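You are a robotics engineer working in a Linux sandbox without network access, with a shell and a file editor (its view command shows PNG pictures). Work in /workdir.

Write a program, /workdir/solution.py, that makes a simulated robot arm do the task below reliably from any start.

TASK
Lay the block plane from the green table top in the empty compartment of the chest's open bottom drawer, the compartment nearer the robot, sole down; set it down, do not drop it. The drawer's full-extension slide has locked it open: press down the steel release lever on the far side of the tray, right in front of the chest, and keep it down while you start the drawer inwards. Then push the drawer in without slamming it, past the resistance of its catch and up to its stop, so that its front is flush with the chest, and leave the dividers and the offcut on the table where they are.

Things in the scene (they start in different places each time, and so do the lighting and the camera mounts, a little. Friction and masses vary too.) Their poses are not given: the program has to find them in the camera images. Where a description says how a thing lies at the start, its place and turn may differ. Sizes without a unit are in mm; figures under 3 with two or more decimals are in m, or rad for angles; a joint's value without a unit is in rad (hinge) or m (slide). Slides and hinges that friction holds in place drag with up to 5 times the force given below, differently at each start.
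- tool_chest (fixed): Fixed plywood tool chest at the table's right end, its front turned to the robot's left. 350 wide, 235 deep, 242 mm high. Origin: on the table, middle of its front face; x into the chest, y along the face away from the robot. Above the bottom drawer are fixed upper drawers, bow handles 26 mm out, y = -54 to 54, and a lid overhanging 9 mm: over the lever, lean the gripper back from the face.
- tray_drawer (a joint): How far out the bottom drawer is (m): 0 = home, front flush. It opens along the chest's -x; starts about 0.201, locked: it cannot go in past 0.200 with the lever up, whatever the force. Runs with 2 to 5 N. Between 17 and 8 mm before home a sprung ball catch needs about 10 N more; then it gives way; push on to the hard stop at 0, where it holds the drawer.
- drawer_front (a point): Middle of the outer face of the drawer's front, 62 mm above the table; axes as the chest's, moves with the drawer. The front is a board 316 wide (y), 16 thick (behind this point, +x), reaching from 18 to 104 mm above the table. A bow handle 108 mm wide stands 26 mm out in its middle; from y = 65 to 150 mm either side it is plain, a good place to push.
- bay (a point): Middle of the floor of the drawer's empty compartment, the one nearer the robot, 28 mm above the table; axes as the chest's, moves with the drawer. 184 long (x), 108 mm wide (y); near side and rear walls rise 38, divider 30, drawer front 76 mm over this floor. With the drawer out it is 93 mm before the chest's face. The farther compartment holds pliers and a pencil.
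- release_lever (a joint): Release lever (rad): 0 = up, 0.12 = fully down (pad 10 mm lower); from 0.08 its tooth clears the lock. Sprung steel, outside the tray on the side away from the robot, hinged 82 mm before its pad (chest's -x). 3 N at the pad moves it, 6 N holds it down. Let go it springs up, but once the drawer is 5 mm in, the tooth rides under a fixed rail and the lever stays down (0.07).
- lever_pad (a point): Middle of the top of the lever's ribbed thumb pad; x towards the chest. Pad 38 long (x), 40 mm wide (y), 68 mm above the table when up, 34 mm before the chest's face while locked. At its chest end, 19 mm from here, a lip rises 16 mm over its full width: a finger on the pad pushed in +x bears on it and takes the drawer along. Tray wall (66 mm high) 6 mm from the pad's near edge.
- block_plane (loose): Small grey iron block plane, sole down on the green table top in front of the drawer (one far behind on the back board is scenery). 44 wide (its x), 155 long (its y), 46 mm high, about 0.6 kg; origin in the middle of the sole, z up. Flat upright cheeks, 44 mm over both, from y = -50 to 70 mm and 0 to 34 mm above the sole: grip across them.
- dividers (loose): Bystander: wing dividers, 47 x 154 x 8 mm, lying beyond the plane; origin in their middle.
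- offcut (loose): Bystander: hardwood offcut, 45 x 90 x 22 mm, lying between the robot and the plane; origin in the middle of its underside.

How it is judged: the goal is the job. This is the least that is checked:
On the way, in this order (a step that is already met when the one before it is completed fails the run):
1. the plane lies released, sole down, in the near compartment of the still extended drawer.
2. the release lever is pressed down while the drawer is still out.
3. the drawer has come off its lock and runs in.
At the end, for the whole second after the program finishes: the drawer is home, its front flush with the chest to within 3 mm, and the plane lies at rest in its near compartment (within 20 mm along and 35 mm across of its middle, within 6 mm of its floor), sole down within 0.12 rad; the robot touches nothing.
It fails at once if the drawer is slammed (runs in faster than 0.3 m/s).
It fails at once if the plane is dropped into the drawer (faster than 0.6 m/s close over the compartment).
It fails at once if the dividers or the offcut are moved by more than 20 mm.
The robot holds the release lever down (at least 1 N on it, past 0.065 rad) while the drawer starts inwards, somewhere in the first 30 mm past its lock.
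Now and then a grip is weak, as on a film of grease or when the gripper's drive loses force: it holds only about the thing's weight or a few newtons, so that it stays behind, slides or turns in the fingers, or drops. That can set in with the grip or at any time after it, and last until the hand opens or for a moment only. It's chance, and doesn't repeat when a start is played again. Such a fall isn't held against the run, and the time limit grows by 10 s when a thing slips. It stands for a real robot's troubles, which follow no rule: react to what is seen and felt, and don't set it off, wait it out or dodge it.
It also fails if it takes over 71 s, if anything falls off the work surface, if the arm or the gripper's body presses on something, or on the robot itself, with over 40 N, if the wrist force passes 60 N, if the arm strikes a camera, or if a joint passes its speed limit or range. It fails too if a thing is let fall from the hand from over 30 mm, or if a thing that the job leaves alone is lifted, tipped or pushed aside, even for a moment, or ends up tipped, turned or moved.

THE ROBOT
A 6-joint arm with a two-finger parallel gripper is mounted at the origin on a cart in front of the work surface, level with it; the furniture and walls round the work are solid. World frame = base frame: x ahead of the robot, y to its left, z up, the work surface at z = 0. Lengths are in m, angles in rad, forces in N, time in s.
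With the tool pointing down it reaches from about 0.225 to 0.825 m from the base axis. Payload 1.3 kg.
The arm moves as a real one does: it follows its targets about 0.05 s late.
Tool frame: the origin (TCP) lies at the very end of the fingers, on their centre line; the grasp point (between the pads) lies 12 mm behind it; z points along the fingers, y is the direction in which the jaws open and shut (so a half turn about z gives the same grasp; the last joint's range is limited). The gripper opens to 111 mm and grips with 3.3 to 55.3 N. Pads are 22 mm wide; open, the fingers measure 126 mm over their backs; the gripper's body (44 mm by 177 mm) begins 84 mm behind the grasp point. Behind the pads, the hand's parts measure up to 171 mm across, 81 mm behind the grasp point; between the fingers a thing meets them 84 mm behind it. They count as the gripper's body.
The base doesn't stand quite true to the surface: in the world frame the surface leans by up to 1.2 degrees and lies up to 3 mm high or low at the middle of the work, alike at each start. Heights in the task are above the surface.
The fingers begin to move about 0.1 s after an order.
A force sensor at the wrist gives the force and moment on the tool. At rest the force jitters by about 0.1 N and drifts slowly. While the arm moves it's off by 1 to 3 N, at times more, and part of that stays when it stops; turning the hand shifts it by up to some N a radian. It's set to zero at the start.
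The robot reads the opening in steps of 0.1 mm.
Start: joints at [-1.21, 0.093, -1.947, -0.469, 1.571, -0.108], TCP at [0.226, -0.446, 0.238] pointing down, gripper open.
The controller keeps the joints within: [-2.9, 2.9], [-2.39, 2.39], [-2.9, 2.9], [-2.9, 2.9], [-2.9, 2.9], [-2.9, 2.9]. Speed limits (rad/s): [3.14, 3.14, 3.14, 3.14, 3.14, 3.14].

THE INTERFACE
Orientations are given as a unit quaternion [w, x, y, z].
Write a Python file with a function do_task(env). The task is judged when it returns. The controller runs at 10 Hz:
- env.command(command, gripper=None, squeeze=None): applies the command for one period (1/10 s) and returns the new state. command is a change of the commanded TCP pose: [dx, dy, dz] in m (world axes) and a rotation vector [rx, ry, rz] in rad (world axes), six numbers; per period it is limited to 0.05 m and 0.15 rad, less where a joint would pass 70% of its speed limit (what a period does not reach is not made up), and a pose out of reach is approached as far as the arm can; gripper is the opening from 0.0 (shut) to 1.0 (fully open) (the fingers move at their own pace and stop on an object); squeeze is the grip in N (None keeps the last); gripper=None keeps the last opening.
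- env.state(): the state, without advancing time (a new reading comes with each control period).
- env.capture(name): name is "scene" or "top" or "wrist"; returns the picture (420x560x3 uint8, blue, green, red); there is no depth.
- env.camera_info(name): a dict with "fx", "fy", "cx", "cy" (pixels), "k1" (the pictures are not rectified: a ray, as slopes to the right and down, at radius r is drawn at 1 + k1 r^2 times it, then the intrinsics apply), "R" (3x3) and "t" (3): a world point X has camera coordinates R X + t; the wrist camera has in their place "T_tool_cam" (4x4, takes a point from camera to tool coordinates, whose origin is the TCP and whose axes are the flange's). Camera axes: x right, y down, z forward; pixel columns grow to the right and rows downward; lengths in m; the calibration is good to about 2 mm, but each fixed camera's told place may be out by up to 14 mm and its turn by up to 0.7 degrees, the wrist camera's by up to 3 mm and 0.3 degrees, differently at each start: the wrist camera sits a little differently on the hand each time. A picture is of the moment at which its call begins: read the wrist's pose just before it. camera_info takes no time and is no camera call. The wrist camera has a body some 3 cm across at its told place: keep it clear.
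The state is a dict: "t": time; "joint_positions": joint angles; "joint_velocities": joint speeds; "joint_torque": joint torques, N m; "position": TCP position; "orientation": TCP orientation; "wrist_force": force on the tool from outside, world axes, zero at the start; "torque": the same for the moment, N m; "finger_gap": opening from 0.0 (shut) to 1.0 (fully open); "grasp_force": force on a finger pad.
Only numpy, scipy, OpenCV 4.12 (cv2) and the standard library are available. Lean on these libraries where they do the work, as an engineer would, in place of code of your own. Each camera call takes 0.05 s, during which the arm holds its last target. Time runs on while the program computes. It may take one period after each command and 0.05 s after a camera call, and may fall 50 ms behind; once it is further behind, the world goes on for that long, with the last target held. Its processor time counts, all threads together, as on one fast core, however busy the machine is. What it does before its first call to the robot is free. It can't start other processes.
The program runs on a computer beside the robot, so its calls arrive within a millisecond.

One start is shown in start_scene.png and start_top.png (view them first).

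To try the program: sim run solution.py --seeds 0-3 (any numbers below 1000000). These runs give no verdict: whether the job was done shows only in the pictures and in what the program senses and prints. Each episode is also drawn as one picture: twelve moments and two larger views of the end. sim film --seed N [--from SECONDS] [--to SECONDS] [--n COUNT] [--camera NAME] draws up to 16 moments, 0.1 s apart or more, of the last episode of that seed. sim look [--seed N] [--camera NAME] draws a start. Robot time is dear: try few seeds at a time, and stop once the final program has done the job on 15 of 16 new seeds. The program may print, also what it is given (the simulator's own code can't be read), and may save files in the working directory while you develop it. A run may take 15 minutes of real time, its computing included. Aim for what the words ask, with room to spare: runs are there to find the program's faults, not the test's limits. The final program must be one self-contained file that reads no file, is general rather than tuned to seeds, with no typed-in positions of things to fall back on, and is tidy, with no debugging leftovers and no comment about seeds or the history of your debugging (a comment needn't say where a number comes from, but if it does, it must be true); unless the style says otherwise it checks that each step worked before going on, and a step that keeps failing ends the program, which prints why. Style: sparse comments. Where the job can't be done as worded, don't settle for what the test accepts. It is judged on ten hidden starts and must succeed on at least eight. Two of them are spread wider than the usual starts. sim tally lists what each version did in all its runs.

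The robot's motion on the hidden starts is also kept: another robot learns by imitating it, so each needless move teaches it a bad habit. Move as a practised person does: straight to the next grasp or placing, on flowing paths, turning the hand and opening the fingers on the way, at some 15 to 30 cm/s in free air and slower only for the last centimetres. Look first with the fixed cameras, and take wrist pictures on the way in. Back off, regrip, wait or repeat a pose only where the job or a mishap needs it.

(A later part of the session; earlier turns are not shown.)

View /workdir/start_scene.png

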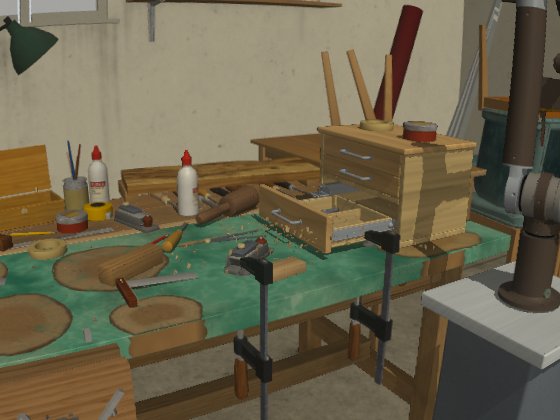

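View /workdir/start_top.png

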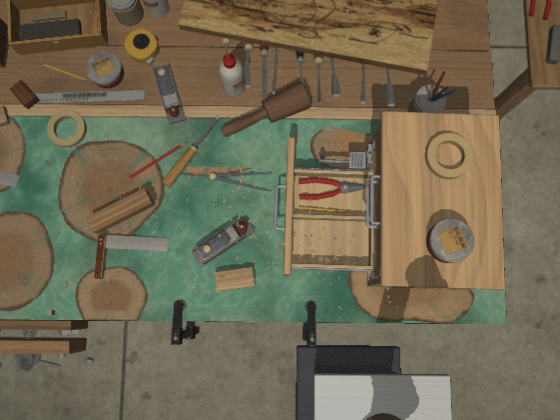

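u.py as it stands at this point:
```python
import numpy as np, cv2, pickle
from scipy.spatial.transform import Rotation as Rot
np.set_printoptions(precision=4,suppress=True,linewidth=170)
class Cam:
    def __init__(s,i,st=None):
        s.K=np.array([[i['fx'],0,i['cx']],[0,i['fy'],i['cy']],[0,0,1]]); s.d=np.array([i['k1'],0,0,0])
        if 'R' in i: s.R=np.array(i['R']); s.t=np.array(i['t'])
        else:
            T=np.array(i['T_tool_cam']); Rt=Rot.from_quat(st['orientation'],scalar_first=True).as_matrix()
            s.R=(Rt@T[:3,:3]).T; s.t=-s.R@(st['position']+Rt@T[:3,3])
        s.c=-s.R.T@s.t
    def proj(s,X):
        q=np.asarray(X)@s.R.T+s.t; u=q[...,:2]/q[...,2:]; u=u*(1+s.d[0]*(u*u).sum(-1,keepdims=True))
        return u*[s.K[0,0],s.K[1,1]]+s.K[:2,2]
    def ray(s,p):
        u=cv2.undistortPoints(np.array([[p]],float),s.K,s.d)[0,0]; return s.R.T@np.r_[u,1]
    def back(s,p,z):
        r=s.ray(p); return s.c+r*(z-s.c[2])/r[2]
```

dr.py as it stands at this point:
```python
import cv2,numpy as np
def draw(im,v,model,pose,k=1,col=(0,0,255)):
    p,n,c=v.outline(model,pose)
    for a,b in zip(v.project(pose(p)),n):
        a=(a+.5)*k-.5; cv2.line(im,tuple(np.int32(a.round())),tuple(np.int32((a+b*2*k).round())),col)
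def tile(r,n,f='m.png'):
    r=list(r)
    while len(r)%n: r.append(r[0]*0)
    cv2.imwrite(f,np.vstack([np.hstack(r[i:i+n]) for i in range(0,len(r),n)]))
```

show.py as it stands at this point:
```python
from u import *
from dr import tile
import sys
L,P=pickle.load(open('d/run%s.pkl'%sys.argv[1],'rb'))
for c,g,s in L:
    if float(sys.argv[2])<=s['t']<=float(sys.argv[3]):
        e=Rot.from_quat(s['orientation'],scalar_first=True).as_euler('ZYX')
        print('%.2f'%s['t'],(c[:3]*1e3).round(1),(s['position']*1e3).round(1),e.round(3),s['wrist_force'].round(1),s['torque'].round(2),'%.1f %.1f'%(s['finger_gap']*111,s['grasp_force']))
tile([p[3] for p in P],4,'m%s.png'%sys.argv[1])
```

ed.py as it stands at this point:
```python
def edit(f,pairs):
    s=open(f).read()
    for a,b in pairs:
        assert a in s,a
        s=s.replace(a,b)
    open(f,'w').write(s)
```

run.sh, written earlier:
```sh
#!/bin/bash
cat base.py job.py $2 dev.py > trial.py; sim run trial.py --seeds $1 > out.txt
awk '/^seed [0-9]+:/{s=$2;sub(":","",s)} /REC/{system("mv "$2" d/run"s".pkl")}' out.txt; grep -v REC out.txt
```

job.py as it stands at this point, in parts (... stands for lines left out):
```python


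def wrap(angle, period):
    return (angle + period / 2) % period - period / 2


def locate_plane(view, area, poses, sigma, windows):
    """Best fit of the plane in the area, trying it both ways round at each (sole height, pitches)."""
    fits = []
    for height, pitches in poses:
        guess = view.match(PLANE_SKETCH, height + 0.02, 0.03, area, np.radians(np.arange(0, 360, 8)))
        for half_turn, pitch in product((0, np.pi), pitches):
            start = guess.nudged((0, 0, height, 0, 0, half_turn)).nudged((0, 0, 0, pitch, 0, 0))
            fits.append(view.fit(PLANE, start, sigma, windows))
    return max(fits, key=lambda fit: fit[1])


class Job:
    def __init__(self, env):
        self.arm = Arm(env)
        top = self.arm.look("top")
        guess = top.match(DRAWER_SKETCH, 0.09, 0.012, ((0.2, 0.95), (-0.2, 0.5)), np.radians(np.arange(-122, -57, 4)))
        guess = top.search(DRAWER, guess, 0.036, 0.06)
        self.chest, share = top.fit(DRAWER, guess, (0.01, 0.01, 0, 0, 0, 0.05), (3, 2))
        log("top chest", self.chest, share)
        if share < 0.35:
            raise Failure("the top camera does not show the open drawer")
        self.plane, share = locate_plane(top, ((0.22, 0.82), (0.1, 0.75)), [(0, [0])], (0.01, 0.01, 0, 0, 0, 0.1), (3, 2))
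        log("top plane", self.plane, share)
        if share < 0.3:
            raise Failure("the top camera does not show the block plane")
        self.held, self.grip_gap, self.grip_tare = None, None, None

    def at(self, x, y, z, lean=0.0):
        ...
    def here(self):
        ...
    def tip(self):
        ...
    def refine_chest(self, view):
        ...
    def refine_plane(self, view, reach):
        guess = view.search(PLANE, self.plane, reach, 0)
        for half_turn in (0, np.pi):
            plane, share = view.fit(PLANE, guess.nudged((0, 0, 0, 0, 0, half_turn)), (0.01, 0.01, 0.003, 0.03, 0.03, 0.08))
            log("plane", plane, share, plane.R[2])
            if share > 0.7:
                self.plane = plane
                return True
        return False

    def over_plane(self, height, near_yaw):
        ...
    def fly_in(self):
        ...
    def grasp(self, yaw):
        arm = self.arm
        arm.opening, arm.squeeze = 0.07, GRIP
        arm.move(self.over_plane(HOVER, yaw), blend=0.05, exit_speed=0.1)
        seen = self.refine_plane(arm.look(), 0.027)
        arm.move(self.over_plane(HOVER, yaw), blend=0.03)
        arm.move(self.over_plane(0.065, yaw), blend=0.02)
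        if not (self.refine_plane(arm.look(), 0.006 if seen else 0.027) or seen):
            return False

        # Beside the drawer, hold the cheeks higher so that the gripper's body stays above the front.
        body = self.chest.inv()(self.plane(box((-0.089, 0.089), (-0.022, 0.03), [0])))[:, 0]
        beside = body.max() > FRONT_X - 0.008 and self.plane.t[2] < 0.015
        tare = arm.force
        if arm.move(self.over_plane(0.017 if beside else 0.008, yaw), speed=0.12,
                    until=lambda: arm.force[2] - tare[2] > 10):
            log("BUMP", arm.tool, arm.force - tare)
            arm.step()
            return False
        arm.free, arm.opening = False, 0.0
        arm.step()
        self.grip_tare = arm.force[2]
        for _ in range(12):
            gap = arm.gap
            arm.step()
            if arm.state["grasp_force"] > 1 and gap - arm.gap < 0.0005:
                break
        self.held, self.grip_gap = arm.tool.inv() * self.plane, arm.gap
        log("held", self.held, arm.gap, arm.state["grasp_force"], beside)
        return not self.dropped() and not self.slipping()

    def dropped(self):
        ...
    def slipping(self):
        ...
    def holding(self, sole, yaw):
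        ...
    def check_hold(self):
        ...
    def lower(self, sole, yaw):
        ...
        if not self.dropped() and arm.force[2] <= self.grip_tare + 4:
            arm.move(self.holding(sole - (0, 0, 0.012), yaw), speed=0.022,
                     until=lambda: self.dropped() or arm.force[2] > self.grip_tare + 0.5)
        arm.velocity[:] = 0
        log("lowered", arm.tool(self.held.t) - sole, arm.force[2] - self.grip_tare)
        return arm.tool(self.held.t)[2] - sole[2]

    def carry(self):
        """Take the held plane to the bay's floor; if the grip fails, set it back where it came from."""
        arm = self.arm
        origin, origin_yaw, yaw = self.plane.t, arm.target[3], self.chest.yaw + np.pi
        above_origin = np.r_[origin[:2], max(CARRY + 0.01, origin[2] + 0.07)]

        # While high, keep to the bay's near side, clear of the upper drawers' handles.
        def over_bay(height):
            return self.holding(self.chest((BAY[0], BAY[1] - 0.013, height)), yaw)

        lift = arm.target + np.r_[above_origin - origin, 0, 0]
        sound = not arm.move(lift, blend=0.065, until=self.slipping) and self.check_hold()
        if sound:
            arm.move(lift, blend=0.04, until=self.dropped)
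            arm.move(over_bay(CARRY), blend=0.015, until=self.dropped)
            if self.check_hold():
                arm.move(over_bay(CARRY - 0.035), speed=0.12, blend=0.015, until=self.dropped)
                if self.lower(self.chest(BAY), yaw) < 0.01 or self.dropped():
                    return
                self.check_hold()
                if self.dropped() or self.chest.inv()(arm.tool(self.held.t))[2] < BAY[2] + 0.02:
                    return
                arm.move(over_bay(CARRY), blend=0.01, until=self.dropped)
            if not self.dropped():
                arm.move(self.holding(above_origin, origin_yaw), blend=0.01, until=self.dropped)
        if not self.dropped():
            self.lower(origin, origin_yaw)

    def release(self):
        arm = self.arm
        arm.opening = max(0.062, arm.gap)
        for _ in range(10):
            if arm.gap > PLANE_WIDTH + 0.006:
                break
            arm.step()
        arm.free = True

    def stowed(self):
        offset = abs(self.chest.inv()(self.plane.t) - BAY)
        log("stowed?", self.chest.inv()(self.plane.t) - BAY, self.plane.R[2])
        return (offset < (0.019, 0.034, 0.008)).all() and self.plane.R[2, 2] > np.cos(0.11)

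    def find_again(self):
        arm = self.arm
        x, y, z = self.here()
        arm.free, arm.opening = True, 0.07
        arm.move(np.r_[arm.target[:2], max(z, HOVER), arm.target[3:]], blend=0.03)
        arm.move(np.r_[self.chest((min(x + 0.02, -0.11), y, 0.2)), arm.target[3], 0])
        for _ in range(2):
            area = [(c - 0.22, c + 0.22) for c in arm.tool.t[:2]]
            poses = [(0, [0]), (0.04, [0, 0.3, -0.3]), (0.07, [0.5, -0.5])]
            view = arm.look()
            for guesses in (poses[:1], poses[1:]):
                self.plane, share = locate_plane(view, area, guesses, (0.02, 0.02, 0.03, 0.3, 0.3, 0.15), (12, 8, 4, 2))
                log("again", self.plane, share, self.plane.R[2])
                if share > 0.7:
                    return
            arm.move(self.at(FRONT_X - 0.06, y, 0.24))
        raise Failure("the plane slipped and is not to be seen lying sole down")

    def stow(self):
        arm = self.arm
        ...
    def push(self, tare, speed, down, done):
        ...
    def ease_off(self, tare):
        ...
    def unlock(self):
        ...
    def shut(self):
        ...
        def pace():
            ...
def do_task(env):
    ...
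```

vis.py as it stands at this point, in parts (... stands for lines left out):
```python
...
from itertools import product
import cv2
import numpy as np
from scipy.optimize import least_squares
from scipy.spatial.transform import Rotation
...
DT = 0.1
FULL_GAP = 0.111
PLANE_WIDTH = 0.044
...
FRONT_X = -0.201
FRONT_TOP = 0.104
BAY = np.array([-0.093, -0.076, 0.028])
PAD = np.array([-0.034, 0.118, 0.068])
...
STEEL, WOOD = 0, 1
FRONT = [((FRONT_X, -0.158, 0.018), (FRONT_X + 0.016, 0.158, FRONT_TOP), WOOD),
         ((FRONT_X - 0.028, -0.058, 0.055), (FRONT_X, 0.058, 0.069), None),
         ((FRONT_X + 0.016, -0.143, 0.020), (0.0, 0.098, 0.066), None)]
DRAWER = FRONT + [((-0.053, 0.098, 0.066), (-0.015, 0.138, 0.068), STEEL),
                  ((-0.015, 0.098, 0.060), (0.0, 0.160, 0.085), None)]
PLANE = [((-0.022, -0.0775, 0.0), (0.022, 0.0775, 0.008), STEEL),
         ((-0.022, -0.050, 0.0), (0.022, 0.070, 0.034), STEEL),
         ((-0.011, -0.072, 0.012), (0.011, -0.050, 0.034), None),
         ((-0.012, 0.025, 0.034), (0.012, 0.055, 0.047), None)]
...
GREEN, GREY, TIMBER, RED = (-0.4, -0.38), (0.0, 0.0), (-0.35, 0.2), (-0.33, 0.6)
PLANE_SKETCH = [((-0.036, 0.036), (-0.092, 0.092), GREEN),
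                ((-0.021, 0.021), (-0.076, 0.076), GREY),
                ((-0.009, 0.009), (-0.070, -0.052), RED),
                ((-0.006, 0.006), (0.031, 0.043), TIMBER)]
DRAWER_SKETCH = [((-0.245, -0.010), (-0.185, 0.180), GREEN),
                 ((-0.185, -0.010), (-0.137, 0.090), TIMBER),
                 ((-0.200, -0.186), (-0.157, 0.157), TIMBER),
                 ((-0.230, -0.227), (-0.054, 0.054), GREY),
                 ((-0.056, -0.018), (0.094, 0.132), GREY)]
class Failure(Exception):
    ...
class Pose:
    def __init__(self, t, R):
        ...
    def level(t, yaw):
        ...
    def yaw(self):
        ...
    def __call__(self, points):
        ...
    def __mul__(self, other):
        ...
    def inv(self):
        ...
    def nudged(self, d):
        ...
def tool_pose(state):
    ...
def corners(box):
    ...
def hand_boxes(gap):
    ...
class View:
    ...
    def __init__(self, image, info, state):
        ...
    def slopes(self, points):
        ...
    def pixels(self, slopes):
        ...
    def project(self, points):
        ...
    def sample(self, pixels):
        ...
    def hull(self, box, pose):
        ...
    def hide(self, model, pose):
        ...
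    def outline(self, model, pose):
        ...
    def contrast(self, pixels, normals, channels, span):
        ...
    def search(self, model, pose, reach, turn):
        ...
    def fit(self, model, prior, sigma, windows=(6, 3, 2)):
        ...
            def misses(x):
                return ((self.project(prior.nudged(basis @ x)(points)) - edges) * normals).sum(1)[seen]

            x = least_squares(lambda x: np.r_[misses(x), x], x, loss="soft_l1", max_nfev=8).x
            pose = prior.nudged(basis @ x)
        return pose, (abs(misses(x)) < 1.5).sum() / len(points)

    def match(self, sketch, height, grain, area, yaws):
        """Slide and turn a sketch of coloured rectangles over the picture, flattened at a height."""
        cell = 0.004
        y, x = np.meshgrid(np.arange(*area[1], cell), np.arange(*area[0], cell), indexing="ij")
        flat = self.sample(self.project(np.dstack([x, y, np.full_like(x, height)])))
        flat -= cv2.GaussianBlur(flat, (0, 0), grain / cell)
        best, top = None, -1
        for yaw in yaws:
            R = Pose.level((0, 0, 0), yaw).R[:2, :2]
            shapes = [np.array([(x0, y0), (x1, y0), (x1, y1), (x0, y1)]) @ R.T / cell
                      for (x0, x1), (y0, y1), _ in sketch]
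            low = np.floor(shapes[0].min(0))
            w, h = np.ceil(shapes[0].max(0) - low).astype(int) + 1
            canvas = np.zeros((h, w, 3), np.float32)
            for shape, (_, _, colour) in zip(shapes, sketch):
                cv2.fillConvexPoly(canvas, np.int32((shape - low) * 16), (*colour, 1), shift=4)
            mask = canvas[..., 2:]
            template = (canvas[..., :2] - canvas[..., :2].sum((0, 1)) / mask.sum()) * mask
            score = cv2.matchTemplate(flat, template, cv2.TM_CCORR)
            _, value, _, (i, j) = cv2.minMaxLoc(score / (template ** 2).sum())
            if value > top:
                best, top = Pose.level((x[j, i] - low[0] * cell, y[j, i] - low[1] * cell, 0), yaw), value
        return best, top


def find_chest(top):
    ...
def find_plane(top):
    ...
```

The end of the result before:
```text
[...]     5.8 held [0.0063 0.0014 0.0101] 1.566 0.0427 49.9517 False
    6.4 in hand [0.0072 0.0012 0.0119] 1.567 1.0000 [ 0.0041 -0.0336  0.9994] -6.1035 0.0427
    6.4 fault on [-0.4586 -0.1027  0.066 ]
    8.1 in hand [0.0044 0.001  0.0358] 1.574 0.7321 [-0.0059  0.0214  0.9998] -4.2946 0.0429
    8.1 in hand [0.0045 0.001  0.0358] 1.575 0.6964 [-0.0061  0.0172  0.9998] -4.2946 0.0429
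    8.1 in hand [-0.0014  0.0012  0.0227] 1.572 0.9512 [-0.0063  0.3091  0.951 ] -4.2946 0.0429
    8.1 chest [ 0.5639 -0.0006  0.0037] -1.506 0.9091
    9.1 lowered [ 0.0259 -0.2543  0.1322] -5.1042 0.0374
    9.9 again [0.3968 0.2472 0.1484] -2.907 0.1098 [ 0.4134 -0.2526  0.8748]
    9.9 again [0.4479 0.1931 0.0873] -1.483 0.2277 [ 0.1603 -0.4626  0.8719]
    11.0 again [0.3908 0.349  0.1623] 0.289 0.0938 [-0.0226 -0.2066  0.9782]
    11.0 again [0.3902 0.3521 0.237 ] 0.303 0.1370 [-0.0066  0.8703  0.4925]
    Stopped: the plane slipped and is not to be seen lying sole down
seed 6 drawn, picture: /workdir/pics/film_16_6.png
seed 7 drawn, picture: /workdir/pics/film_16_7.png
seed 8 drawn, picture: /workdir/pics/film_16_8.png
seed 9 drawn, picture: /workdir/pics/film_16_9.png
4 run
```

```bash
cd /workdir; python3 -c "
from u import *
from dr import tile
r=[]
for s in (6,7,8,9):
    L,P=pickle.load(open('d/run%d.pkl'%s,'rb')); pickle.dump((L,P),open('d/drop%d.pkl'%s,'wb'))
    r+=[P[-5][3],P[-4][3],cv2.resize(P[-2][3][110:320,160:440],(560,420),interpolation=cv2.INTER_CUBIC),cv2.resize(P[-1][3][150:315,200:420],(560,420),interpolation=cv2.INTER_CUBIC)]
tile(r,4)
"; python3 show.py 9 6.2 9.3
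```

View /workdir/m.png

```text
6.28 [ 0.  0. 21.] [428.6 450.9  42.3] [ 2.206 -0.003 -3.127] [-4.6  0.6 -6.4] [-0.04 -0.04 -0.09] 42.7 49.9
6.38 [ 0.  0. 28.] [429.3 451.5  68.1] [ 2.206 -0.003 -3.129] [-4.2  0.5 -7. ] [-0.04 -0.08 -0.09] 42.7 49.9
6.53 [ 0.   0.  25.5] [429.  452.3  95.7] [ 2.197 -0.007 -3.129] [-5.1  0.2 -8.3] [-0.16  0.19 -0.09] 42.9 3.3
6.62 [ 0.6 -6.1 20.4] [427.4 451.6 118.2] [ 2.197 -0.009 -3.131] [-4.8  2.5 -5.8] [ 0.1  -0.1  -0.09] 42.9 3.3
6.72 [  1.2 -12.1  15.1] [425.7 448.1 139.2] [ 2.192 -0.012 -3.139] [-4.8  0.6 -4.7] [-0.   -0.01 -0.08] 42.9 3.3
6.83 [  1.7 -17.8   9.6] [427.  438.  154.6] [ 2.174 -0.022  3.137] [-3.9  2.9 -4. ] [ 0.21 -0.05 -0.09] 42.9 3.3
6.92 [  2.2 -23.4   3.8] [432.1 414.6 161.9] [ 2.141 -0.01   3.135] [-4.   1.7 -3.7] [ 0.09 -0.11 -0.09] 42.9 3.3
7.03 [  2.7 -27.8  -1.3] [433.9 387.7 161.2] [ 2.102 -0.01  -3.141] [-4.3  1.5 -6.1] [ 0.06 -0.06 -0.08] 42.9 3.3
7.12 [  2.7 -27.8  -1.3] [436.7 359.4 159.2] [ 2.058 -0.01  -3.139] [-4.4  1.1 -6.3] [ 0.04 -0.05 -0.09] 42.9 3.3
7.22 [  2.7 -27.8  -1.3] [440.9 330.3 158.2] [ 2.014 -0.007 -3.14 ] [-3.8  2.  -5.8] [ 0.04 -0.06 -0.08] 42.9 3.3
7.33 [  2.7 -27.8  -1.3] [445.  301.2 157.1] [ 1.969 -0.007 -3.141] [-4.5  1.3 -4.9] [ 0.04 -0.07 -0.09] 42.9 3.3
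7.42 [  2.7 -27.8  -1.3] [449.  271.6 155.9] [ 1.923 -0.007 -3.141] [-5.   1.9 -5.4] [ 0.04 -0.07 -0.09] 42.9 3.3
7.53 [  2.7 -27.8  -1.3] [452.1 243.6 154.8] [ 1.881 -0.007 -3.141] [-4.6  1.  -6.7] [ 0.05 -0.07 -0.1 ] 42.9 3.3
7.62 [  2.7 -27.8  -1.3] [454.7 216.2 153.6] [ 1.84  -0.008 -3.141] [-5.   2.7 -5.9] [ 0.03 -0.07 -0.09] 42.9 3.3
7.72 [  2.7 -27.8  -1.3] [457.9 187.6 152.5] [ 1.797 -0.006  3.141] [-4.1  1.5 -5.4] [-0.02 -0.08 -0.09] 42.9 3.3
7.83 [  2.7 -27.8  -1.3] [460.6 160.2 151.3] [ 1.755 -0.007  3.141] [-3.1  2.5 -5.9] [ 0.04 -0.07 -0.09] 42.9 3.3
7.92 [  2.5 -26.1  -1.2] [463.7 133.4 150.5] [ 1.711 -0.008  3.14 ] [-3.8  2.2 -5.6] [ 0.05 -0.1  -0.09] 42.9 3.3
8.03 [  1.9 -19.7  -0.9] [465.8 110.  149.2] [ 1.678 -0.004  3.14 ] [-3.9  1.3 -5.3] [-0.16 -0.07 -0.08] 42.9 3.3
8.12 [  1.3 -13.3  -0.6] [467.4  93.5 148.5] [ 1.652 -0.005  3.14 ] [-4.2  1.6 -5.2] [-0.08 -0.03 -0.1 ] 42.9 3.3
8.37 [ 0.5 -5.4 -0.2] [466.9  91.5 147.3] [ 1.657 -0.019  3.14 ] [-4.4  3.1 -5.5] [ 0.01 -0.01 -0.08] 42.9 3.3
8.47 [-0.2  2.6  0.1] [467.3  83.7 146.7] [ 1.652 -0.008  3.141] [-4.8  0.3 -5.1] [-0.35  0.06 -0.08] 42.9 3.3
8.57 [-1.  10.5  0.5] [468.   82.1 146.8] [ 1.645 -0.014  3.14 ] [-4.  -2.7 -4.9] [-0.7  -0.1  -0.08] 42.9 3.3
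8.67 [-1.8 18.5  0.9] [464.9 100.3 146.8] [ 1.671 -0.044  3.14 ] [-4.3  1.6 -5.9] [-0.07 -0.02 -0.09] 42.9 3.3
8.77 [-2.5 26.4  1.3] [461.6 122.2 148.2] [ 1.706 -0.06   3.141] [-5.3  0.9 -5.6] [-0.26  0.03 -0.08] 42.9 3.3
8.87 [-2.7 27.8  1.3] [459.8 150.1 151.4] [ 1.752 -0.082  3.136] [-3.1  0.1 -5.7] [-0.29 -0.07 -0.08] 42.8 3.2
8.97 [-2.7 27.8  1.3] [457.1 178.3 152.9] [ 1.795 -0.107  3.136] [-2.4  2.2 -7.9] [-0.12 -0.2  -0.1 ] 42.3 3.6
9.07 [-2.7 27.8  1.3] [455.3 204.4 154.2] [ 1.833 -0.123  3.135] [-4.1 -0.8 -6. ] [-0.46 -0.17 -0.1 ] 37.4 3.2
9.17 [0. 0. 0.] [455.  212.3 153.9] [ 1.843 -0.117  3.139] [-5.1 -5.  -3. ] [-1.66  0.16 -0.26] 35.6 50.4
9.27 [0. 0. 0.] [454.  226.8 158.6] [ 1.864 -0.149  3.126] [-4.9  2.3  1. ] [ 0.01 -0.02 -0.09] 45.4 0.0
```

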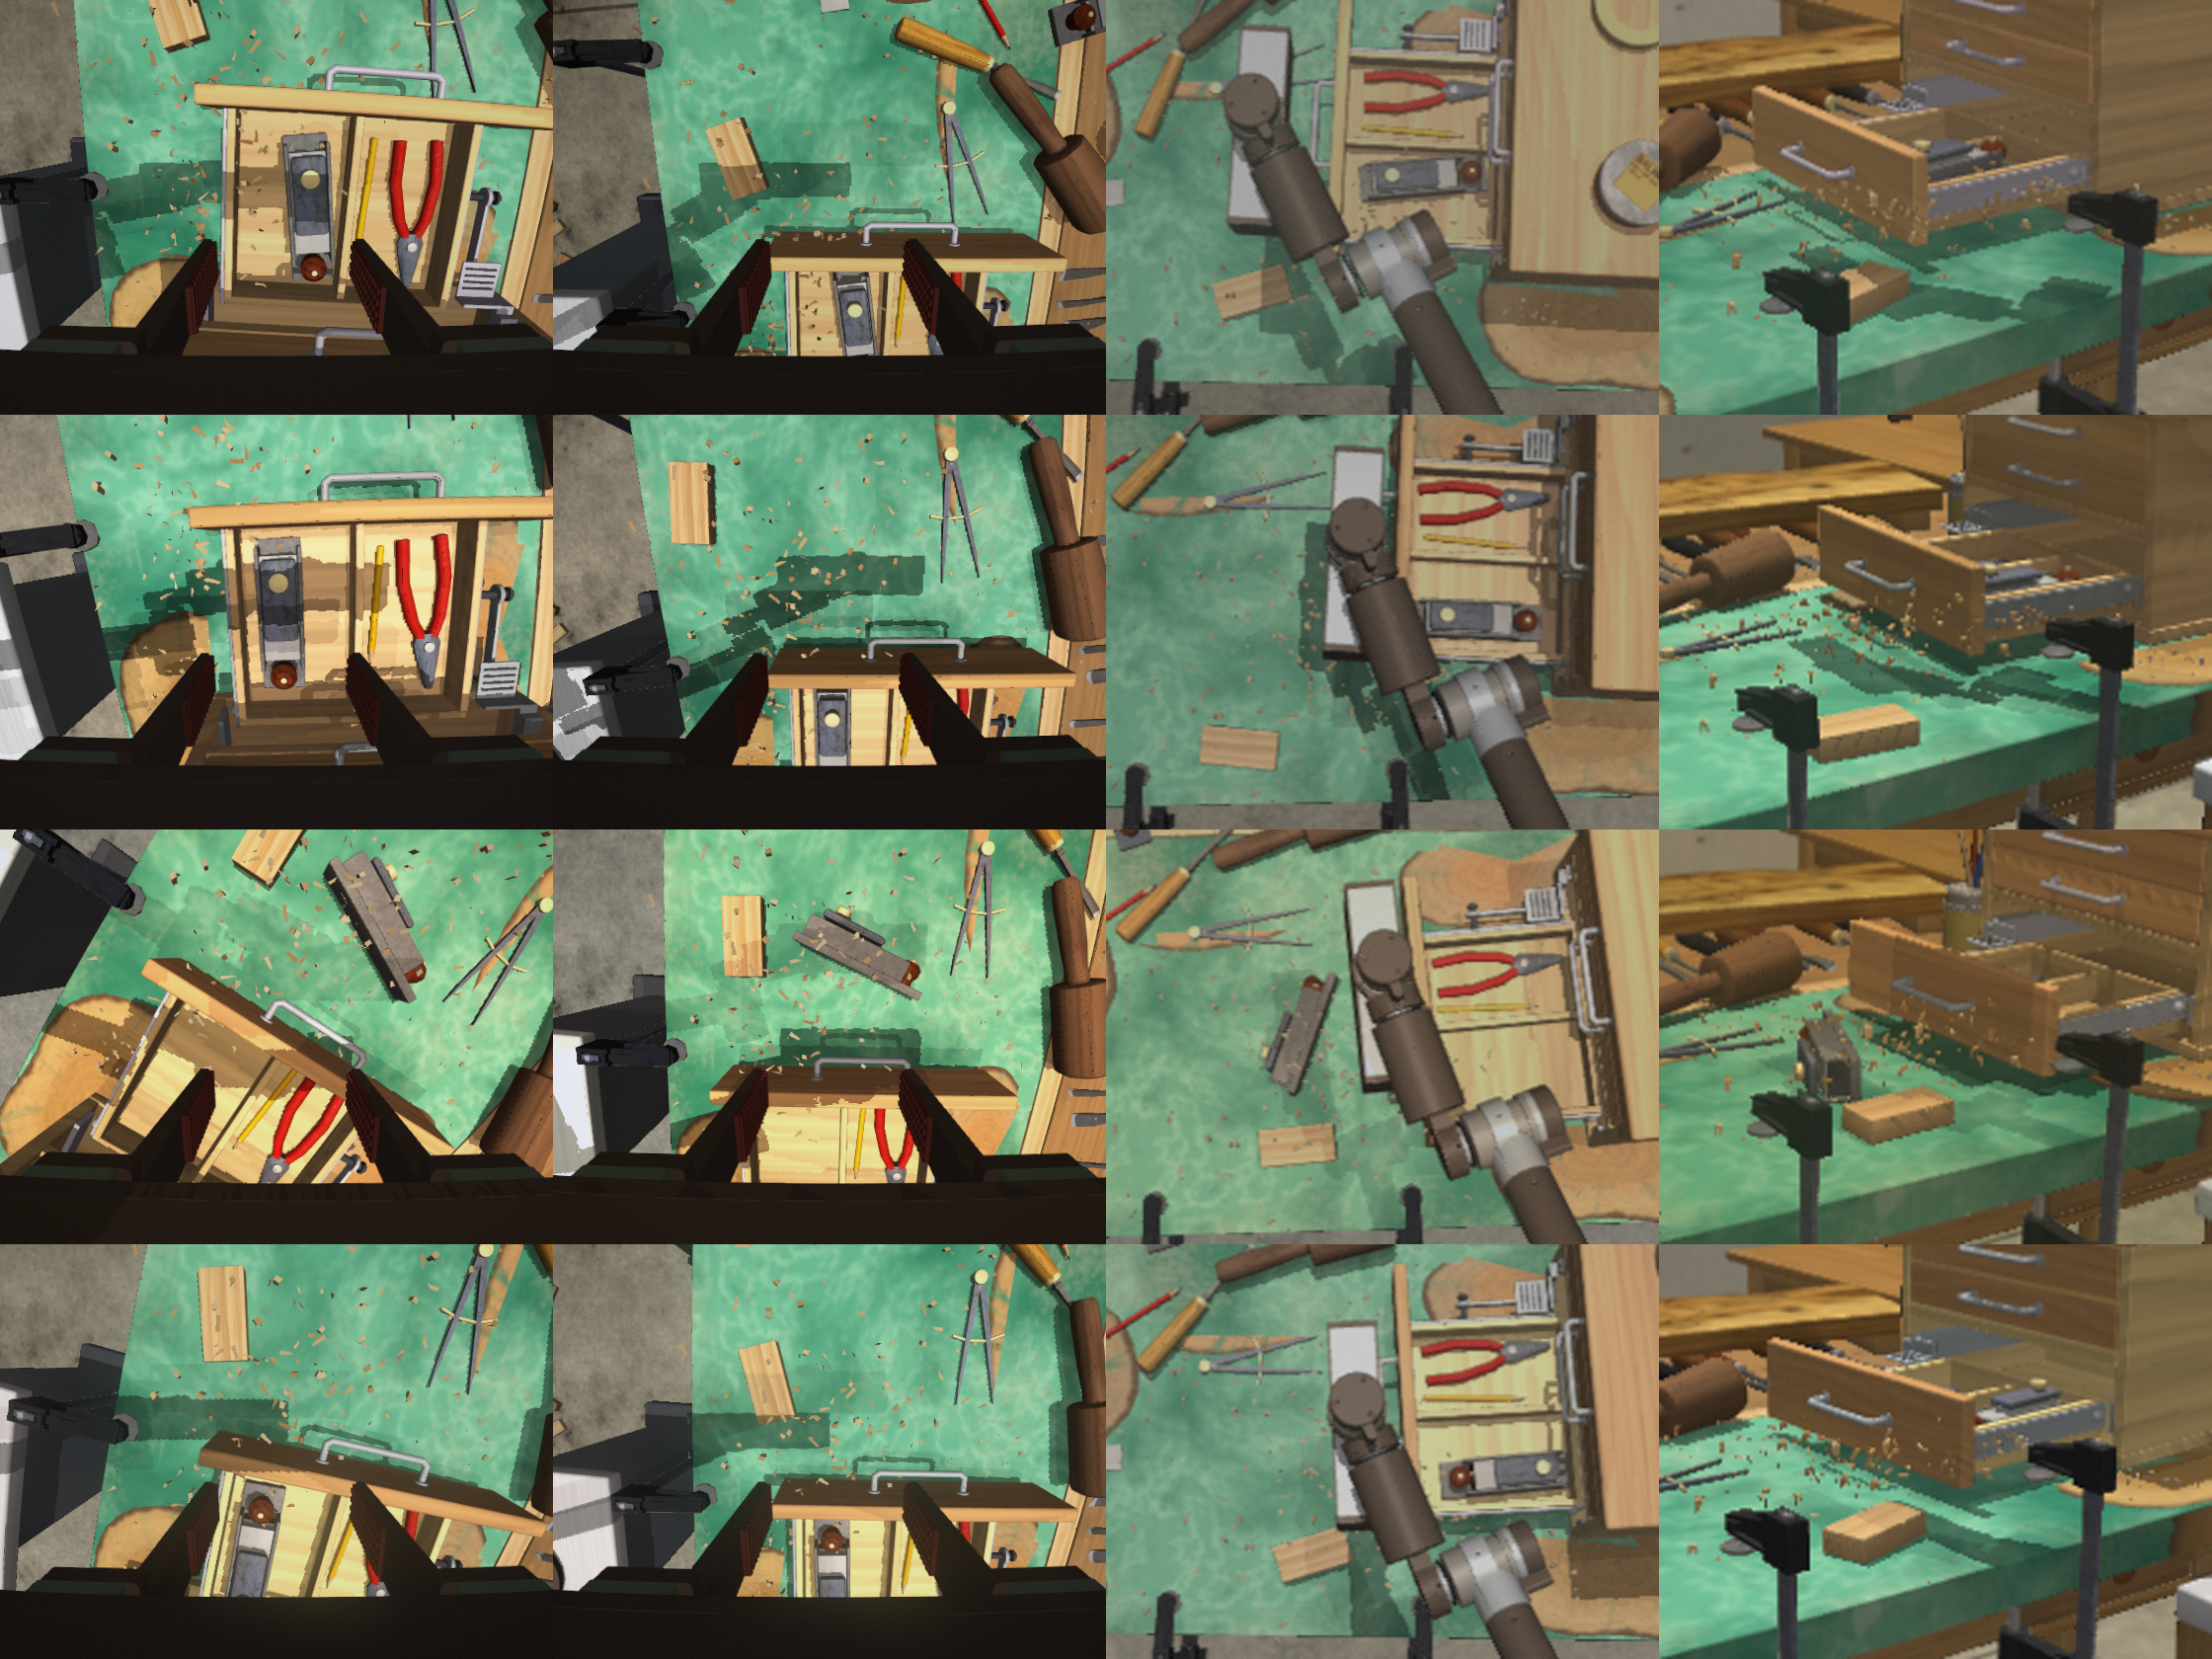

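```bash
cd /workdir; python3 - <<'E'
from ed import edit
s=open('job.py').read()
def cut(a,b,new):
    global s
    i=s.index(a);j=s.index(b,i);s=s[:i]+new+s[j:]
cut("def locate_plane","class Job",'''def fit_either_way(view, guess, sigma, windows, pitches=(0,)):
    """Best fit of the plane, whose outline is much the same both ways round."""
    starts = [guess.nudged((0, 0, 0, 0, 0, turn)).nudged((0, 0, 0, pitch, 0, 0))
              for turn, pitch in product((0, np.pi), pitches)]
    return max((view.fit(PLANE, start, sigma, windows) for start in starts), key=lambda fit: fit[1])


def find_chest(top):
    yaws = np.radians(np.arange(-122, -57, 4))
    guess = top.match(DRAWER_SKETCH, 0.09, 0.012, ((0.2, 0.95), (-0.2, 0.5)), yaws)
    chest, share = top.fit(DRAWER, top.search(DRAWER, guess, 0.036, 0.06), (0.01, 0.01, 0, 0, 0, 0.05), (3, 2))
    log("top chest", chest, share)
    if share < 0.35:
        raise Failure("the top camera does not show the open drawer")
    return chest


def find_plane(top):
    guess = top.match(PLANE_SKETCH, 0.02, 0.03, ((0.22, 0.82), (0.1, 0.75)), ANY_YAW)
    plane, share = fit_either_way(top, guess, (0.01, 0.01, 0, 0, 0, 0.1), (3, 2))
    log("top plane", plane, share)
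    if share < 0.3:
        raise Failure("the top camera does not show the block plane")
    return plane


def find_fallen_plane(view, centre):
    """Look for the plane on the table, in the tray, or leaning on the drawer; None if it isn't there."""
    area = [(c - 0.24, c + 0.24) for c in centre[:2]]
    best, top = None, 0.72
    for height, pitches in ((0, [0]), (0.035, [0, 0.27, -0.27]), (0.065, [0.55, -0.55])):
        guess = view.match(PLANE_SKETCH, height + 0.02, 0.03, area, ANY_YAW, weights=(1, 0))
        guess.t[2] = height
        plane, share = fit_either_way(view, guess, (0.02, 0.02, 0.03, 0.3, 0.2, 0.15), (12, 8, 4, 2), pitches)
        log("again", plane, share, plane.R[2])
        if share > top:
            best, top = plane, share
        if top > 0.85:
            break
    return best


''')
cut("        guess = top.match(DRAWER_SKETCH, 0.09, 0.012, ((0.2, 0.95), (-0.2, 0.5)), np.rad","        self.held, self.grip_gap, self.grip_tare =","        self.chest, self.plane = find_chest(top), find_plane(top)\n")
cut("        return not self.dropped() and not self.slipping()","    def lower",'''        return abs(arm.gap - PLANE_WIDTH) < 0.004 and not self.slipping()

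    def dropped(self):
        return self.arm.gap < 0.012

    def slipping(self):
        return self.arm.gap < self.grip_gap - 0.0008 or self.arm.state["grasp_force"] < 0.3 * GRIP

    def held_pitch(self):
        return np.arctan2(-self.held.R[0, 2], -self.held.R[2, 2])

    def holding(self, sole, yaw):
        """Arm target that has the held plane over a point, levelled if the hand can lean back to do it."""
        lean = min(self.held_pitch(), 0.6) if self.held_pitch() > 0.08 else 0.0
        middle = np.array([0, 0, 0.025])
        return np.r_[sole + middle - hand_rotation(yaw, lean).apply(self.held(middle)), yaw, lean]

    def measure_hold(self):
        """Update how the plane sits in the fingers; returns whether it was seen there."""
        if self.dropped():
            return False
        tool, view = self.arm.tool, self.arm.look()
        pivot = Pose((0, 0, -0.012), np.eye(3))
        best, top = None, 0.7
        for pitch in (0, 0.3, -0.3, 0.6, -0.6):
            guess = tool * pivot.nudged((0, 0, 0, 0, pitch, 0)) * pivot.inv() * self.held
            plane, share = view.fit(PLANE, guess, (0.002, 0.01, 0.008, 0.15, 0.01, 0.02), (16, 6, 3, 2))
            log("in hand", tool.inv() * plane, share, plane.R[2], self.arm.force[2] - self.grip_tare, self.arm.gap)
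            if share > top:
                best, top = plane, share
            if top > 0.88:
                break
        if best is None:
            return False
        self.held = tool.inv() * best
        if self.here()[0] > FRONT_X:
            view.hide(PLANE, best)
            self.refine_chest(view)
        return True

''')
cut("    def carry","    def release",'''    def carry(self):
        """Take the plane to the bay's floor; if the grip fails early, set it back. Returns whether it got there."""
        arm = self.arm
        origin, origin_yaw, yaw = self.plane.t, arm.target[3], self.chest.yaw + np.pi
        lift = arm.target + (0, 0, max(CARRY + 0.005 - origin[2], 0.07), 0, 0)

        def over_bay(height):
            # Keep to the near side, clear of the upper drawers' handles.
            return self.holding(self.chest((BAY[0], BAY[1] - 0.013, height)), yaw)

        def slips_early():
            return self.dropped() or (self.slipping() and self.here()[0] < FRONT_X - 0.13)

        def on_floor():
            return self.chest.inv()(arm.tool(self.held.t))[2] < BAY[2] + 0.008

        failed = (arm.move(arm.target + (0, 0, 0.016, 0, 0), speed=0.05, exit_speed=0.05, until=self.slipping)
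                  or arm.move(lift, blend=0.065, until=self.slipping)
                  or not self.measure_hold() or self.held.t[2] > 0.03 or self.held_pitch() < -0.15
                  or arm.move(lift, blend=0.04, until=self.slipping))
        if not failed and arm.move(over_bay(CARRY), blend=0.015, until=slips_early):
            failed = True
            arm.move(self.holding(origin + (0, 0, 0.06), origin_yaw), blend=0.015, until=self.dropped)
        if failed:
            self.lower(origin, origin_yaw)
            return False

        self.measure_hold()
        for height in (CARRY - 0.04, CARRY):
            arm.move(over_bay(height), speed=0.15, blend=0.015, until=self.dropped)
            self.lower(self.chest(BAY), yaw)
            if on_floor() or not self.measure_hold() or on_floor():
                break
        return on_floor() and not self.dropped()

''')
cut("    def find_again","    def stow(",'''    def find_again(self):
        arm = self.arm
        arm.opening = 0.07
        x, y, z = self.here()
        arm.move(np.r_[arm.target[:2], max(z, HOVER + 0.03), arm.target[3:]], blend=0.005)
        bay, table = self.at(-0.11, BAY[1], 0.2), self.at(min(x, FRONT_X - 0.07), y, 0.24)
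        for lookout in [arm.target] + ([bay, table] if x > FRONT_X - 0.08 else [table, bay]):
            arm.move(lookout)
            arm.velocity[:] = 0
            self.plane = find_fallen_plane(arm.look(), arm.tool.t)
            if self.plane is not None:
                return
        raise Failure("the plane is not to be seen lying sole down")

''')
open('job.py','w').write(s)
edit('job.py',[("        if not arm.move(self.holding(sole + (0, 0, 0.004)","        if self.held_pitch() < -0.1:\n            arm.squeeze = 15.0  # lets a tilted plane swivel flat as it lands\n        if not arm.move(self.holding(sole + (0, 0, 0.004)"),
("""        for half_turn in (0, np.pi):
            plane, share = view.fit(PLANE, guess.nudged((0, 0, 0, 0, 0, half_turn)), (0.01, 0.01, 0.003, 0.03, 0.03, 0.08))
            log("plane", plane, share, plane.R[2])
            if share > 0.7:
                self.plane = plane
                return True
        return False
""","""        plane, share = fit_either_way(view, guess, (0.01, 0.01, 0.003, 0.03, 0.03, 0.08), (8, 3, 2))
        log("plane", plane, share, plane.R[2])
        if share > 0.65:
            self.plane = plane
        return share > 0.65
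"""),
("""        for _ in range(10):
            if arm.gap > PLANE_WIDTH + 0.006:""","""        for _ in range(10):
            if self.dropped() or arm.gap > PLANE_WIDTH + 0.006:""")])
edit('base.py',[("area, yaws):","area, yaws, weights=(1, 1)):"),("/ mask.sum()) * mask","/ mask.sum()) * mask * np.float32(weights)"),("PUSH_LEAN = 0.75\n","PUSH_LEAN = 0.75\nANY_YAW = np.radians(np.arange(0, 360, 8))\n"),("CARRY = 0.13","CARRY = 0.135")])
E
cat > t3.py <<'E'
exec(open('base.py').read());exec(open('job.py').read())
import pickle
np.set_printoptions(precision=3,suppress=True)
def log(n,p,*a): print('  ',n,p.t,round(p.yaw,2),*a)
for s in (6,7,8,9):
    L,P=pickle.load(open('d/drop%d.pkl'%s,'rb'))
    for p in P[-5:-3]: print(s);find_fallen_plane(View(p[3],p[2],p[1]),p[1]['position'])
E
python3 t3.py; sed -i "s/_F\['n'\]<=2/_F['n']<=3/" fault.py
printf "(-1,.04,'weak')\n(-1,.05,'drop')\n(-.29,.12,'weak')\n(-.33,.12,'drop')\n" > faults.txt; ./run.sh 9-12 fault.py
```

```text
6
   again [0.52  0.148 0.03 ] 0.11 1.0 [ 0.012 -0.003  1.   ]
6
   again [0.5   0.179 0.015] 1.7 0.3983739837398374 [-0.409 -0.307  0.86 ]
   again [0.515 0.183 0.025] -3.12 0.42857142857142855 [0.002 0.711 0.703]
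   again [ 0.12   0.184 -0.277] 0.49 0.28431372549019607 [ 0.262 -0.425  0.866]
7
   again [0.479 0.07  0.029] -0.05 0.9652173913043478 [0.03  0.001 1.   ]
7
   again [0.483 0.106 0.019] -0.05 0.3466666666666667 [ 0.073 -0.033  0.997]
   again [0.48  0.057 0.037] -0.05 0.5079365079365079 [ 0.031 -0.225  0.974]
   again [0.299 0.189 0.042] -0.06 0.15151515151515152 [ 0.504 -0.476  0.721]
8
   again [ 0.599  0.012 -0.119] -3.1 0.5196078431372549 [-0.209 -0.135  0.969]
   again [0.507 0.294 0.027] -1.87 0.5333333333333333 [-0.112 -0.26   0.959]
   again [0.506 0.292 0.038] -1.77 0.5042735042735043 [-0.224 -0.569  0.792]
8
   again [0.51  0.297 0.001] 1.21 0.6071428571428571 [-0.047  0.435  0.899]
   again [0.51  0.297 0.001] 1.21 0.6071428571428571 [-0.044  0.44   0.897]
   again [0.515 0.296 0.   ] 1.21 0.6106194690265486 [-0.002  0.637  0.771]
9
   again [0.464 0.069 0.025] -3.05 0.9863013698630136 [0.011 0.014 1.   ]
9
   again [0.617 0.398 0.013] -2.96 0.41379310344827586 [-0.334 -0.463  0.821]
   again [0.602 0.376 0.052] 0.14 0.46153846153846156 [0.341 0.348 0.873]
   again [0.285 0.172 0.124] 2.41 0.23214285714285715 [ 0.281 -0.29   0.915]
seed 9: ran (26.2 s, 0.65 s of it while the program computed)
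  peaks (forces smoothed over 0.04 s; joint_speed as a share of its limit): {'wrist_N': 25.02, 'joint_speed': 0.42}
  printed:
    0.0 top chest [0.5765 0.0036 0.    ] -1.512 0.9733
    0.0 top plane [0.4451 0.4655 0.    ] -2.510 0.8879
    FAULT (-1,.04,'weak')
    2.8 chest [0.5649 0.0015 0.0022] -1.498 0.9538
    4.1 plane [0.4293 0.4616 0.0004] -2.502 0.9381 [0.0061 0.0152 0.9999]
    4.7 plane [ 0.4301  0.4605 -0.0006] -2.502 0.9579 [-0.0104 -0.0049  0.9999]
    5.9 held [0.0054 0.0017 0.0101] 1.568 0.0427 49.9655 False
    6.4 fault on [-0.4589 -0.104   0.0401]
    8.0 lowered [0.001  0.0014 0.0046] 1.8807 0.0429
    9.0 again [0.4307 0.4616 0.0004] -2.509 0.9649 [0.0162 0.016  0.9997]
    9.0 stowed? [-0.3756 -0.0244 -0.0298] [0.0162 0.016  0.9997]
    9.0 plane [ 0.4307  0.4616 -0.0001] -2.510 0.9737 [0.0169 0.0171 0.9997]
    9.7 plane [ 0.4312  0.4622 -0.0007] -2.504 0.9798 [-0.0096 -0.0023  1.    ]
    10.9 held [0.004  0.0009 0.0095] 1.570 0.0427 49.9490 False
    11.5 in hand [0.0045 0.0012 0.0113] 1.570 1.0000 [ 0.0087 -0.0373  0.9993] -4.8988 0.0427
    13.3 in hand [0.0045 0.0012 0.0116] 1.571 1.0000 [-0.0057 -0.0416  0.9991] -3.7168 0.0427
    13.3 chest [ 0.5639 -0.0007  0.0039] -1.506 0.9167
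    14.8 lowered [ 0.0021  0.0016 -0.0052] 7.0815 0.0427
    15.9 chest [0.5636 0.0003 0.0059] -1.503 0.9167
    15.9 plane [0.4852 0.0877 0.0283] -3.066 0.8058 [0.0109 0.0003 0.9999]
    15.9 stowed? [ 0.0005  0.0037 -0.0056] [0.0109 0.0003 0.9999]
    17.9 pressed True [ 0.002   0.0006 -0.0117] [-7.0262 -1.4788 11.1924]
    18.8 slid True [ 0.0164  0.0006 -0.0122] [-6.0791  6.4207 16.7964]
    23.9 home True 0.0030 7.6769 [-9.9482 21.3529  6.8022] [-0.0054  0.1036  0.0758]
    Done: the plane is in the drawer and the drawer is shut.
seed 10: ran (26.99 s, 1.89 s of it while the program computed)
  peaks (forces smoothed over 0.04 s; joint_speed as a share of its limit): {'wrist_N': 21.33, 'joint_speed': 0.4}
  printed:
    0.0 top chest [ 0.5839 -0.0118  0.    ] -1.662 0.7067
    0.0 top plane [0.5473 0.3787 0.    ] 0.422 0.8783
    FAULT (-.33,.12,'drop')
    2.8 chest [ 0.5832 -0.0173  0.0012] -1.653 0.6933
    3.8 plane [0.5451 0.3713 0.0009] 0.429 0.9588 [-0.0055 -0.0027  1.    ]
    4.3 plane [ 0.5462  0.3714 -0.0008] 0.425 0.9551 [0.011  0.0042 0.9999]
    5.6 held [-0.0016  0.0005  0.0106] -1.575 0.0428 54.9031 False
    6.2 in hand [-0.0012 -0.0017  0.0127] -1.574 1.0000 [-0.007   0.021   0.9998] -7.9637 0.0428
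    6.8 fault on [-0.3175 -0.0798  0.1604]
    7.5 lowered [-0.0361 -0.2591  0.1472] 1.0784 0.0055
    7.6 again [0.6188 0.077  0.0478] -0.010 0.3587 [0.1713 0.3373 0.9257]
    7.6 again [0.6166 0.0751 0.0538] -0.018 0.4528 [0.2593 0.2873 0.9221]
    7.6 again [0.2968 0.1054 0.0718] 3.023 0.4762 [ 0.1172 -0.1815  0.9764]
    8.7 again [0.6138 0.0894 0.0746] 3.030 0.5070 [-0.2189 -0.092   0.9714]
    8.7 again [0.613  0.0893 0.078 ] -0.189 0.4091 [ 0.2694 -0.1548  0.9505]
    8.7 again [0.6141 0.0759 0.068 ] -0.027 0.5769 [0.211  0.3293 0.9203]
    10.3 again [0.509  0.2912 0.0014] 0.143 0.9832 [0.0058 0.0027 1.    ]
    10.3 stowed? [-0.2083 -0.0233 -0.0278] [0.0058 0.0027 1.    ]
    10.9 plane [0.5094 0.2909 0.0006] 0.142 0.9697 [0.0129 0.0009 0.9999]
    11.4 plane [ 0.5098  0.2908 -0.0013] 0.144 0.9333 [0.0129 0.0083 0.9999]
    12.7 held [-0.0036  0.0006  0.0093] -1.571 0.0429 49.9551 False
    13.3 in hand [-0.0035 -0.0019  0.0107] -1.572 1.0000 [-0.0151  0.0202  0.9997] -8.5034 0.0429
    14.4 in hand [-0.0034 -0.0018  0.0112] -1.574 0.9811 [-0.0016  0.0242  0.9997] -7.0497 0.0429
    14.4 chest [ 0.5839 -0.0188  0.0017] -1.654 0.9211
    15.9 lowered [ 0.0011  0.0008 -0.0044] 1.7767 0.0429
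    17.0 chest [ 0.5834 -0.019   0.0023] -1.655 0.6579
    17.0 plane [0.5168 0.0805 0.0278] -0.081 0.8913 [0.0003 0.0056 1.    ]
    17.0 stowed? [-0.0004  0.001  -0.0019] [0.0003 0.0056 1.    ]
    18.8 pressed True [ 0.0029  0.0008 -0.0076] [-7.1539  0.4171 10.9776]
    19.6 slid True [ 0.0183  0.0006 -0.008 ] [-3.6459  5.8683 15.173 ]
    24.7 home True -0.0003 6.2814 [-1.3056 20.0076  4.3184] [-0.0087  0.1029  0.0759]
    Done: the plane is in the drawer and the drawer is shut.
seed 11: stopped at 12.80 s: the arm or the gripper's body pressed on something with over 40 N (arm forearm on tool_chest_c2) (12.8 s, 0.59 s of it while the program computed)
  peaks (forces smoothed over 0.04 s; joint_speed as a share of its limit): {'wrist_N': 8.43, 'joint_speed': 0.29}
  printed:
    0.0 top chest [0.5044 0.1075 0.    ] -1.677 0.9459
    0.0 top plane [0.4803 0.4597 0.    ] -0.117 0.9919
    FAULT (-1,.05,'drop')
    3.1 chest [ 0.5223  0.1103 -0.001 ] -1.670 0.7347
    4.0 plane [ 0.4992  0.4604 -0.0015] -0.112 0.8969 [0.0341 0.0147 0.9993]
    4.5 plane [ 0.4978  0.4591 -0.0024] -0.115 0.9082 [0.0154 0.0168 0.9997]
    5.8 held [-0.0037  0.0006  0.0113] -1.568 0.0428 50.3711 False
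    6.4 fault on [-0.3451 -0.063   0.0676]
    6.5 in hand [-0.0044  0.0012  0.0119] -1.569 1.0000 [0.009  0.0208 0.9997] -6.2138 0.0428
    7.1 lowered [ 0.0007 -0.0108  0.1284] 0.8322 0.0055
    7.5 again [0.4942 0.4536 0.0004] -0.160 0.9355 [0.0167 0.0065 0.9998]
    7.5 stowed? [-0.2458  0.0139 -0.0266] [0.0167 0.0065 0.9998]
    7.5 plane [ 0.4942  0.4536 -0.0001] -0.160 0.9247 [0.0186 0.0064 0.9998]
    8.3 plane [ 0.4938  0.4537 -0.002 ] -0.159 0.9655 [0.0149 0.0095 0.9998]
    9.6 held [-0.0038  0.0012  0.0092] -1.569 0.0429 49.9367 False
    10.2 in hand [-0.0034  0.0011  0.0103] -1.570 1.0000 [0.0061 0.0166 0.9998] -7.4371 0.0429
    11.4 in hand [-0.0034  0.0011  0.0099] -1.570 0.9811 [0.0171 0.0212 0.9996] -6.9556 0.0429
    11.4 chest [0.52   0.105  0.0023] -1.685 0.8485
seed 12: ran (24.64 s, 0.99 s of it while the program computed)
  peaks (forces smoothed over 0.04 s; joint_speed as a share of its limit): {'wrist_N': 21.74, 'joint_speed': 0.62}
  printed:
    0.0 top chest [0.5457 0.0275 0.    ] -1.656 0.9733
    0.0 top plane [0.4902 0.3784 0.    ] 2.915 0.9559
    FAULT (-.29,.12,'weak')
    2.9 chest [0.5466 0.0195 0.0037] -1.649 0.9434
    3.6 plane [0.4875 0.3694 0.0033] 2.925 1.0000 [-0.0085  0.0069  0.9999]
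    4.1 plane [0.4873 0.3691 0.0017] 2.925 0.9899 [-0.0105 -0.0082  0.9999]
    5.4 held [ 0.0048 -0.0002  0.0106] 1.572 0.0428 49.9363 False
    6.0 in hand [ 0.0057 -0.0002  0.013 ] 1.573 1.0000 [ 0.0075 -0.036   0.9993] -8.0177 0.0428
    6.7 fault on [-0.2694 -0.0935  0.1577]
    7.3 in hand [ 0.0016 -0.0001  0.0395] 1.567 0.7273 [0.0014 0.0064 1.    ] -6.7517 0.0429
    7.3 in hand [ 0.0018 -0.0001  0.04  ] 1.568 0.7273 [ 0.0014 -0.0049  1.    ] -6.7517 0.0429
    7.3 in hand [-0.0046 -0.0001  0.0251] 1.570 0.9524 [0.001  0.3231 0.9464] -6.7517 0.0429
    7.3 chest [0.5459 0.019  0.0045] -1.650 0.8936
    7.8 lowered [-0.0043 -0.0069  0.0658] 0.8739 0.0035
    8.2 again [0.4683 0.0836 0.0452] 3.105 0.6747 [0.0447 0.4959 0.8673]
    8.2 again [0.4713 0.1001 0.0503] 3.096 1.0000 [-0.005   0.2578  0.9662]
    8.2 stowed? [ 0.018  -0.0049  0.0177] [-0.005   0.2578  0.9662]
    8.9 plane [0.4714 0.1001 0.0499] 3.096 0.9762 [-0.0085  0.2606  0.9654]
    9.5 plane [0.4712 0.0999 0.0491] 3.095 0.9813 [-0.005   0.2399  0.9708]
    10.8 held [0.0048 0.     0.0088] 1.571 0.0428 49.8520 False
    11.2 in hand [ 0.0059 -0.0001  0.012 ] 1.570 1.0000 [0.0192 0.2041 0.9788] -8.3569 0.0428
    11.2 chest [0.5459 0.019  0.0045] -1.650 0.0000
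    11.8 in hand [ 0.0058 -0.0003  0.0112] 1.574 1.0000 [-0.003   0.0235  0.9997] -6.1228 0.0428
    11.8 chest [0.5462 0.0192 0.0042] -1.651 0.9000
    13.3 lowered [ 0.0025  0.0003 -0.0042] 5.8766 0.0428
    14.4 chest [0.5452 0.0204 0.006 ] -1.649 0.8824
    14.4 plane [0.4806 0.1184 0.0302] 3.072 0.9029 [0.0016 0.0004 1.    ]
    14.4 stowed? [ 0.0003  0.0039 -0.0038] [0.0016 0.0004 1.    ]
    16.4 pressed True [ 0.0044  0.0019 -0.0125] [-9.8924 -0.5186 15.8967]
    17.3 slid True [ 0.0196  0.0015 -0.0127] [-1.627   5.769  15.4837]
    22.4 home True 0.0040 6.7452 [-0.1753 18.8242  3.0693] [-0.0044  0.1037  0.0762]
    Done: the plane is in the drawer and the drawer is shut.
seed 9 drawn, picture: /workdir/pics/film_20_9.png
seed 10 drawn, picture: /workdir/pics/film_20_10.png
seed 11 drawn, picture: /workdir/pics/film_20_11.png
seed 12 drawn, picture: /workdir/pics/film_20_12.png
4 run
```

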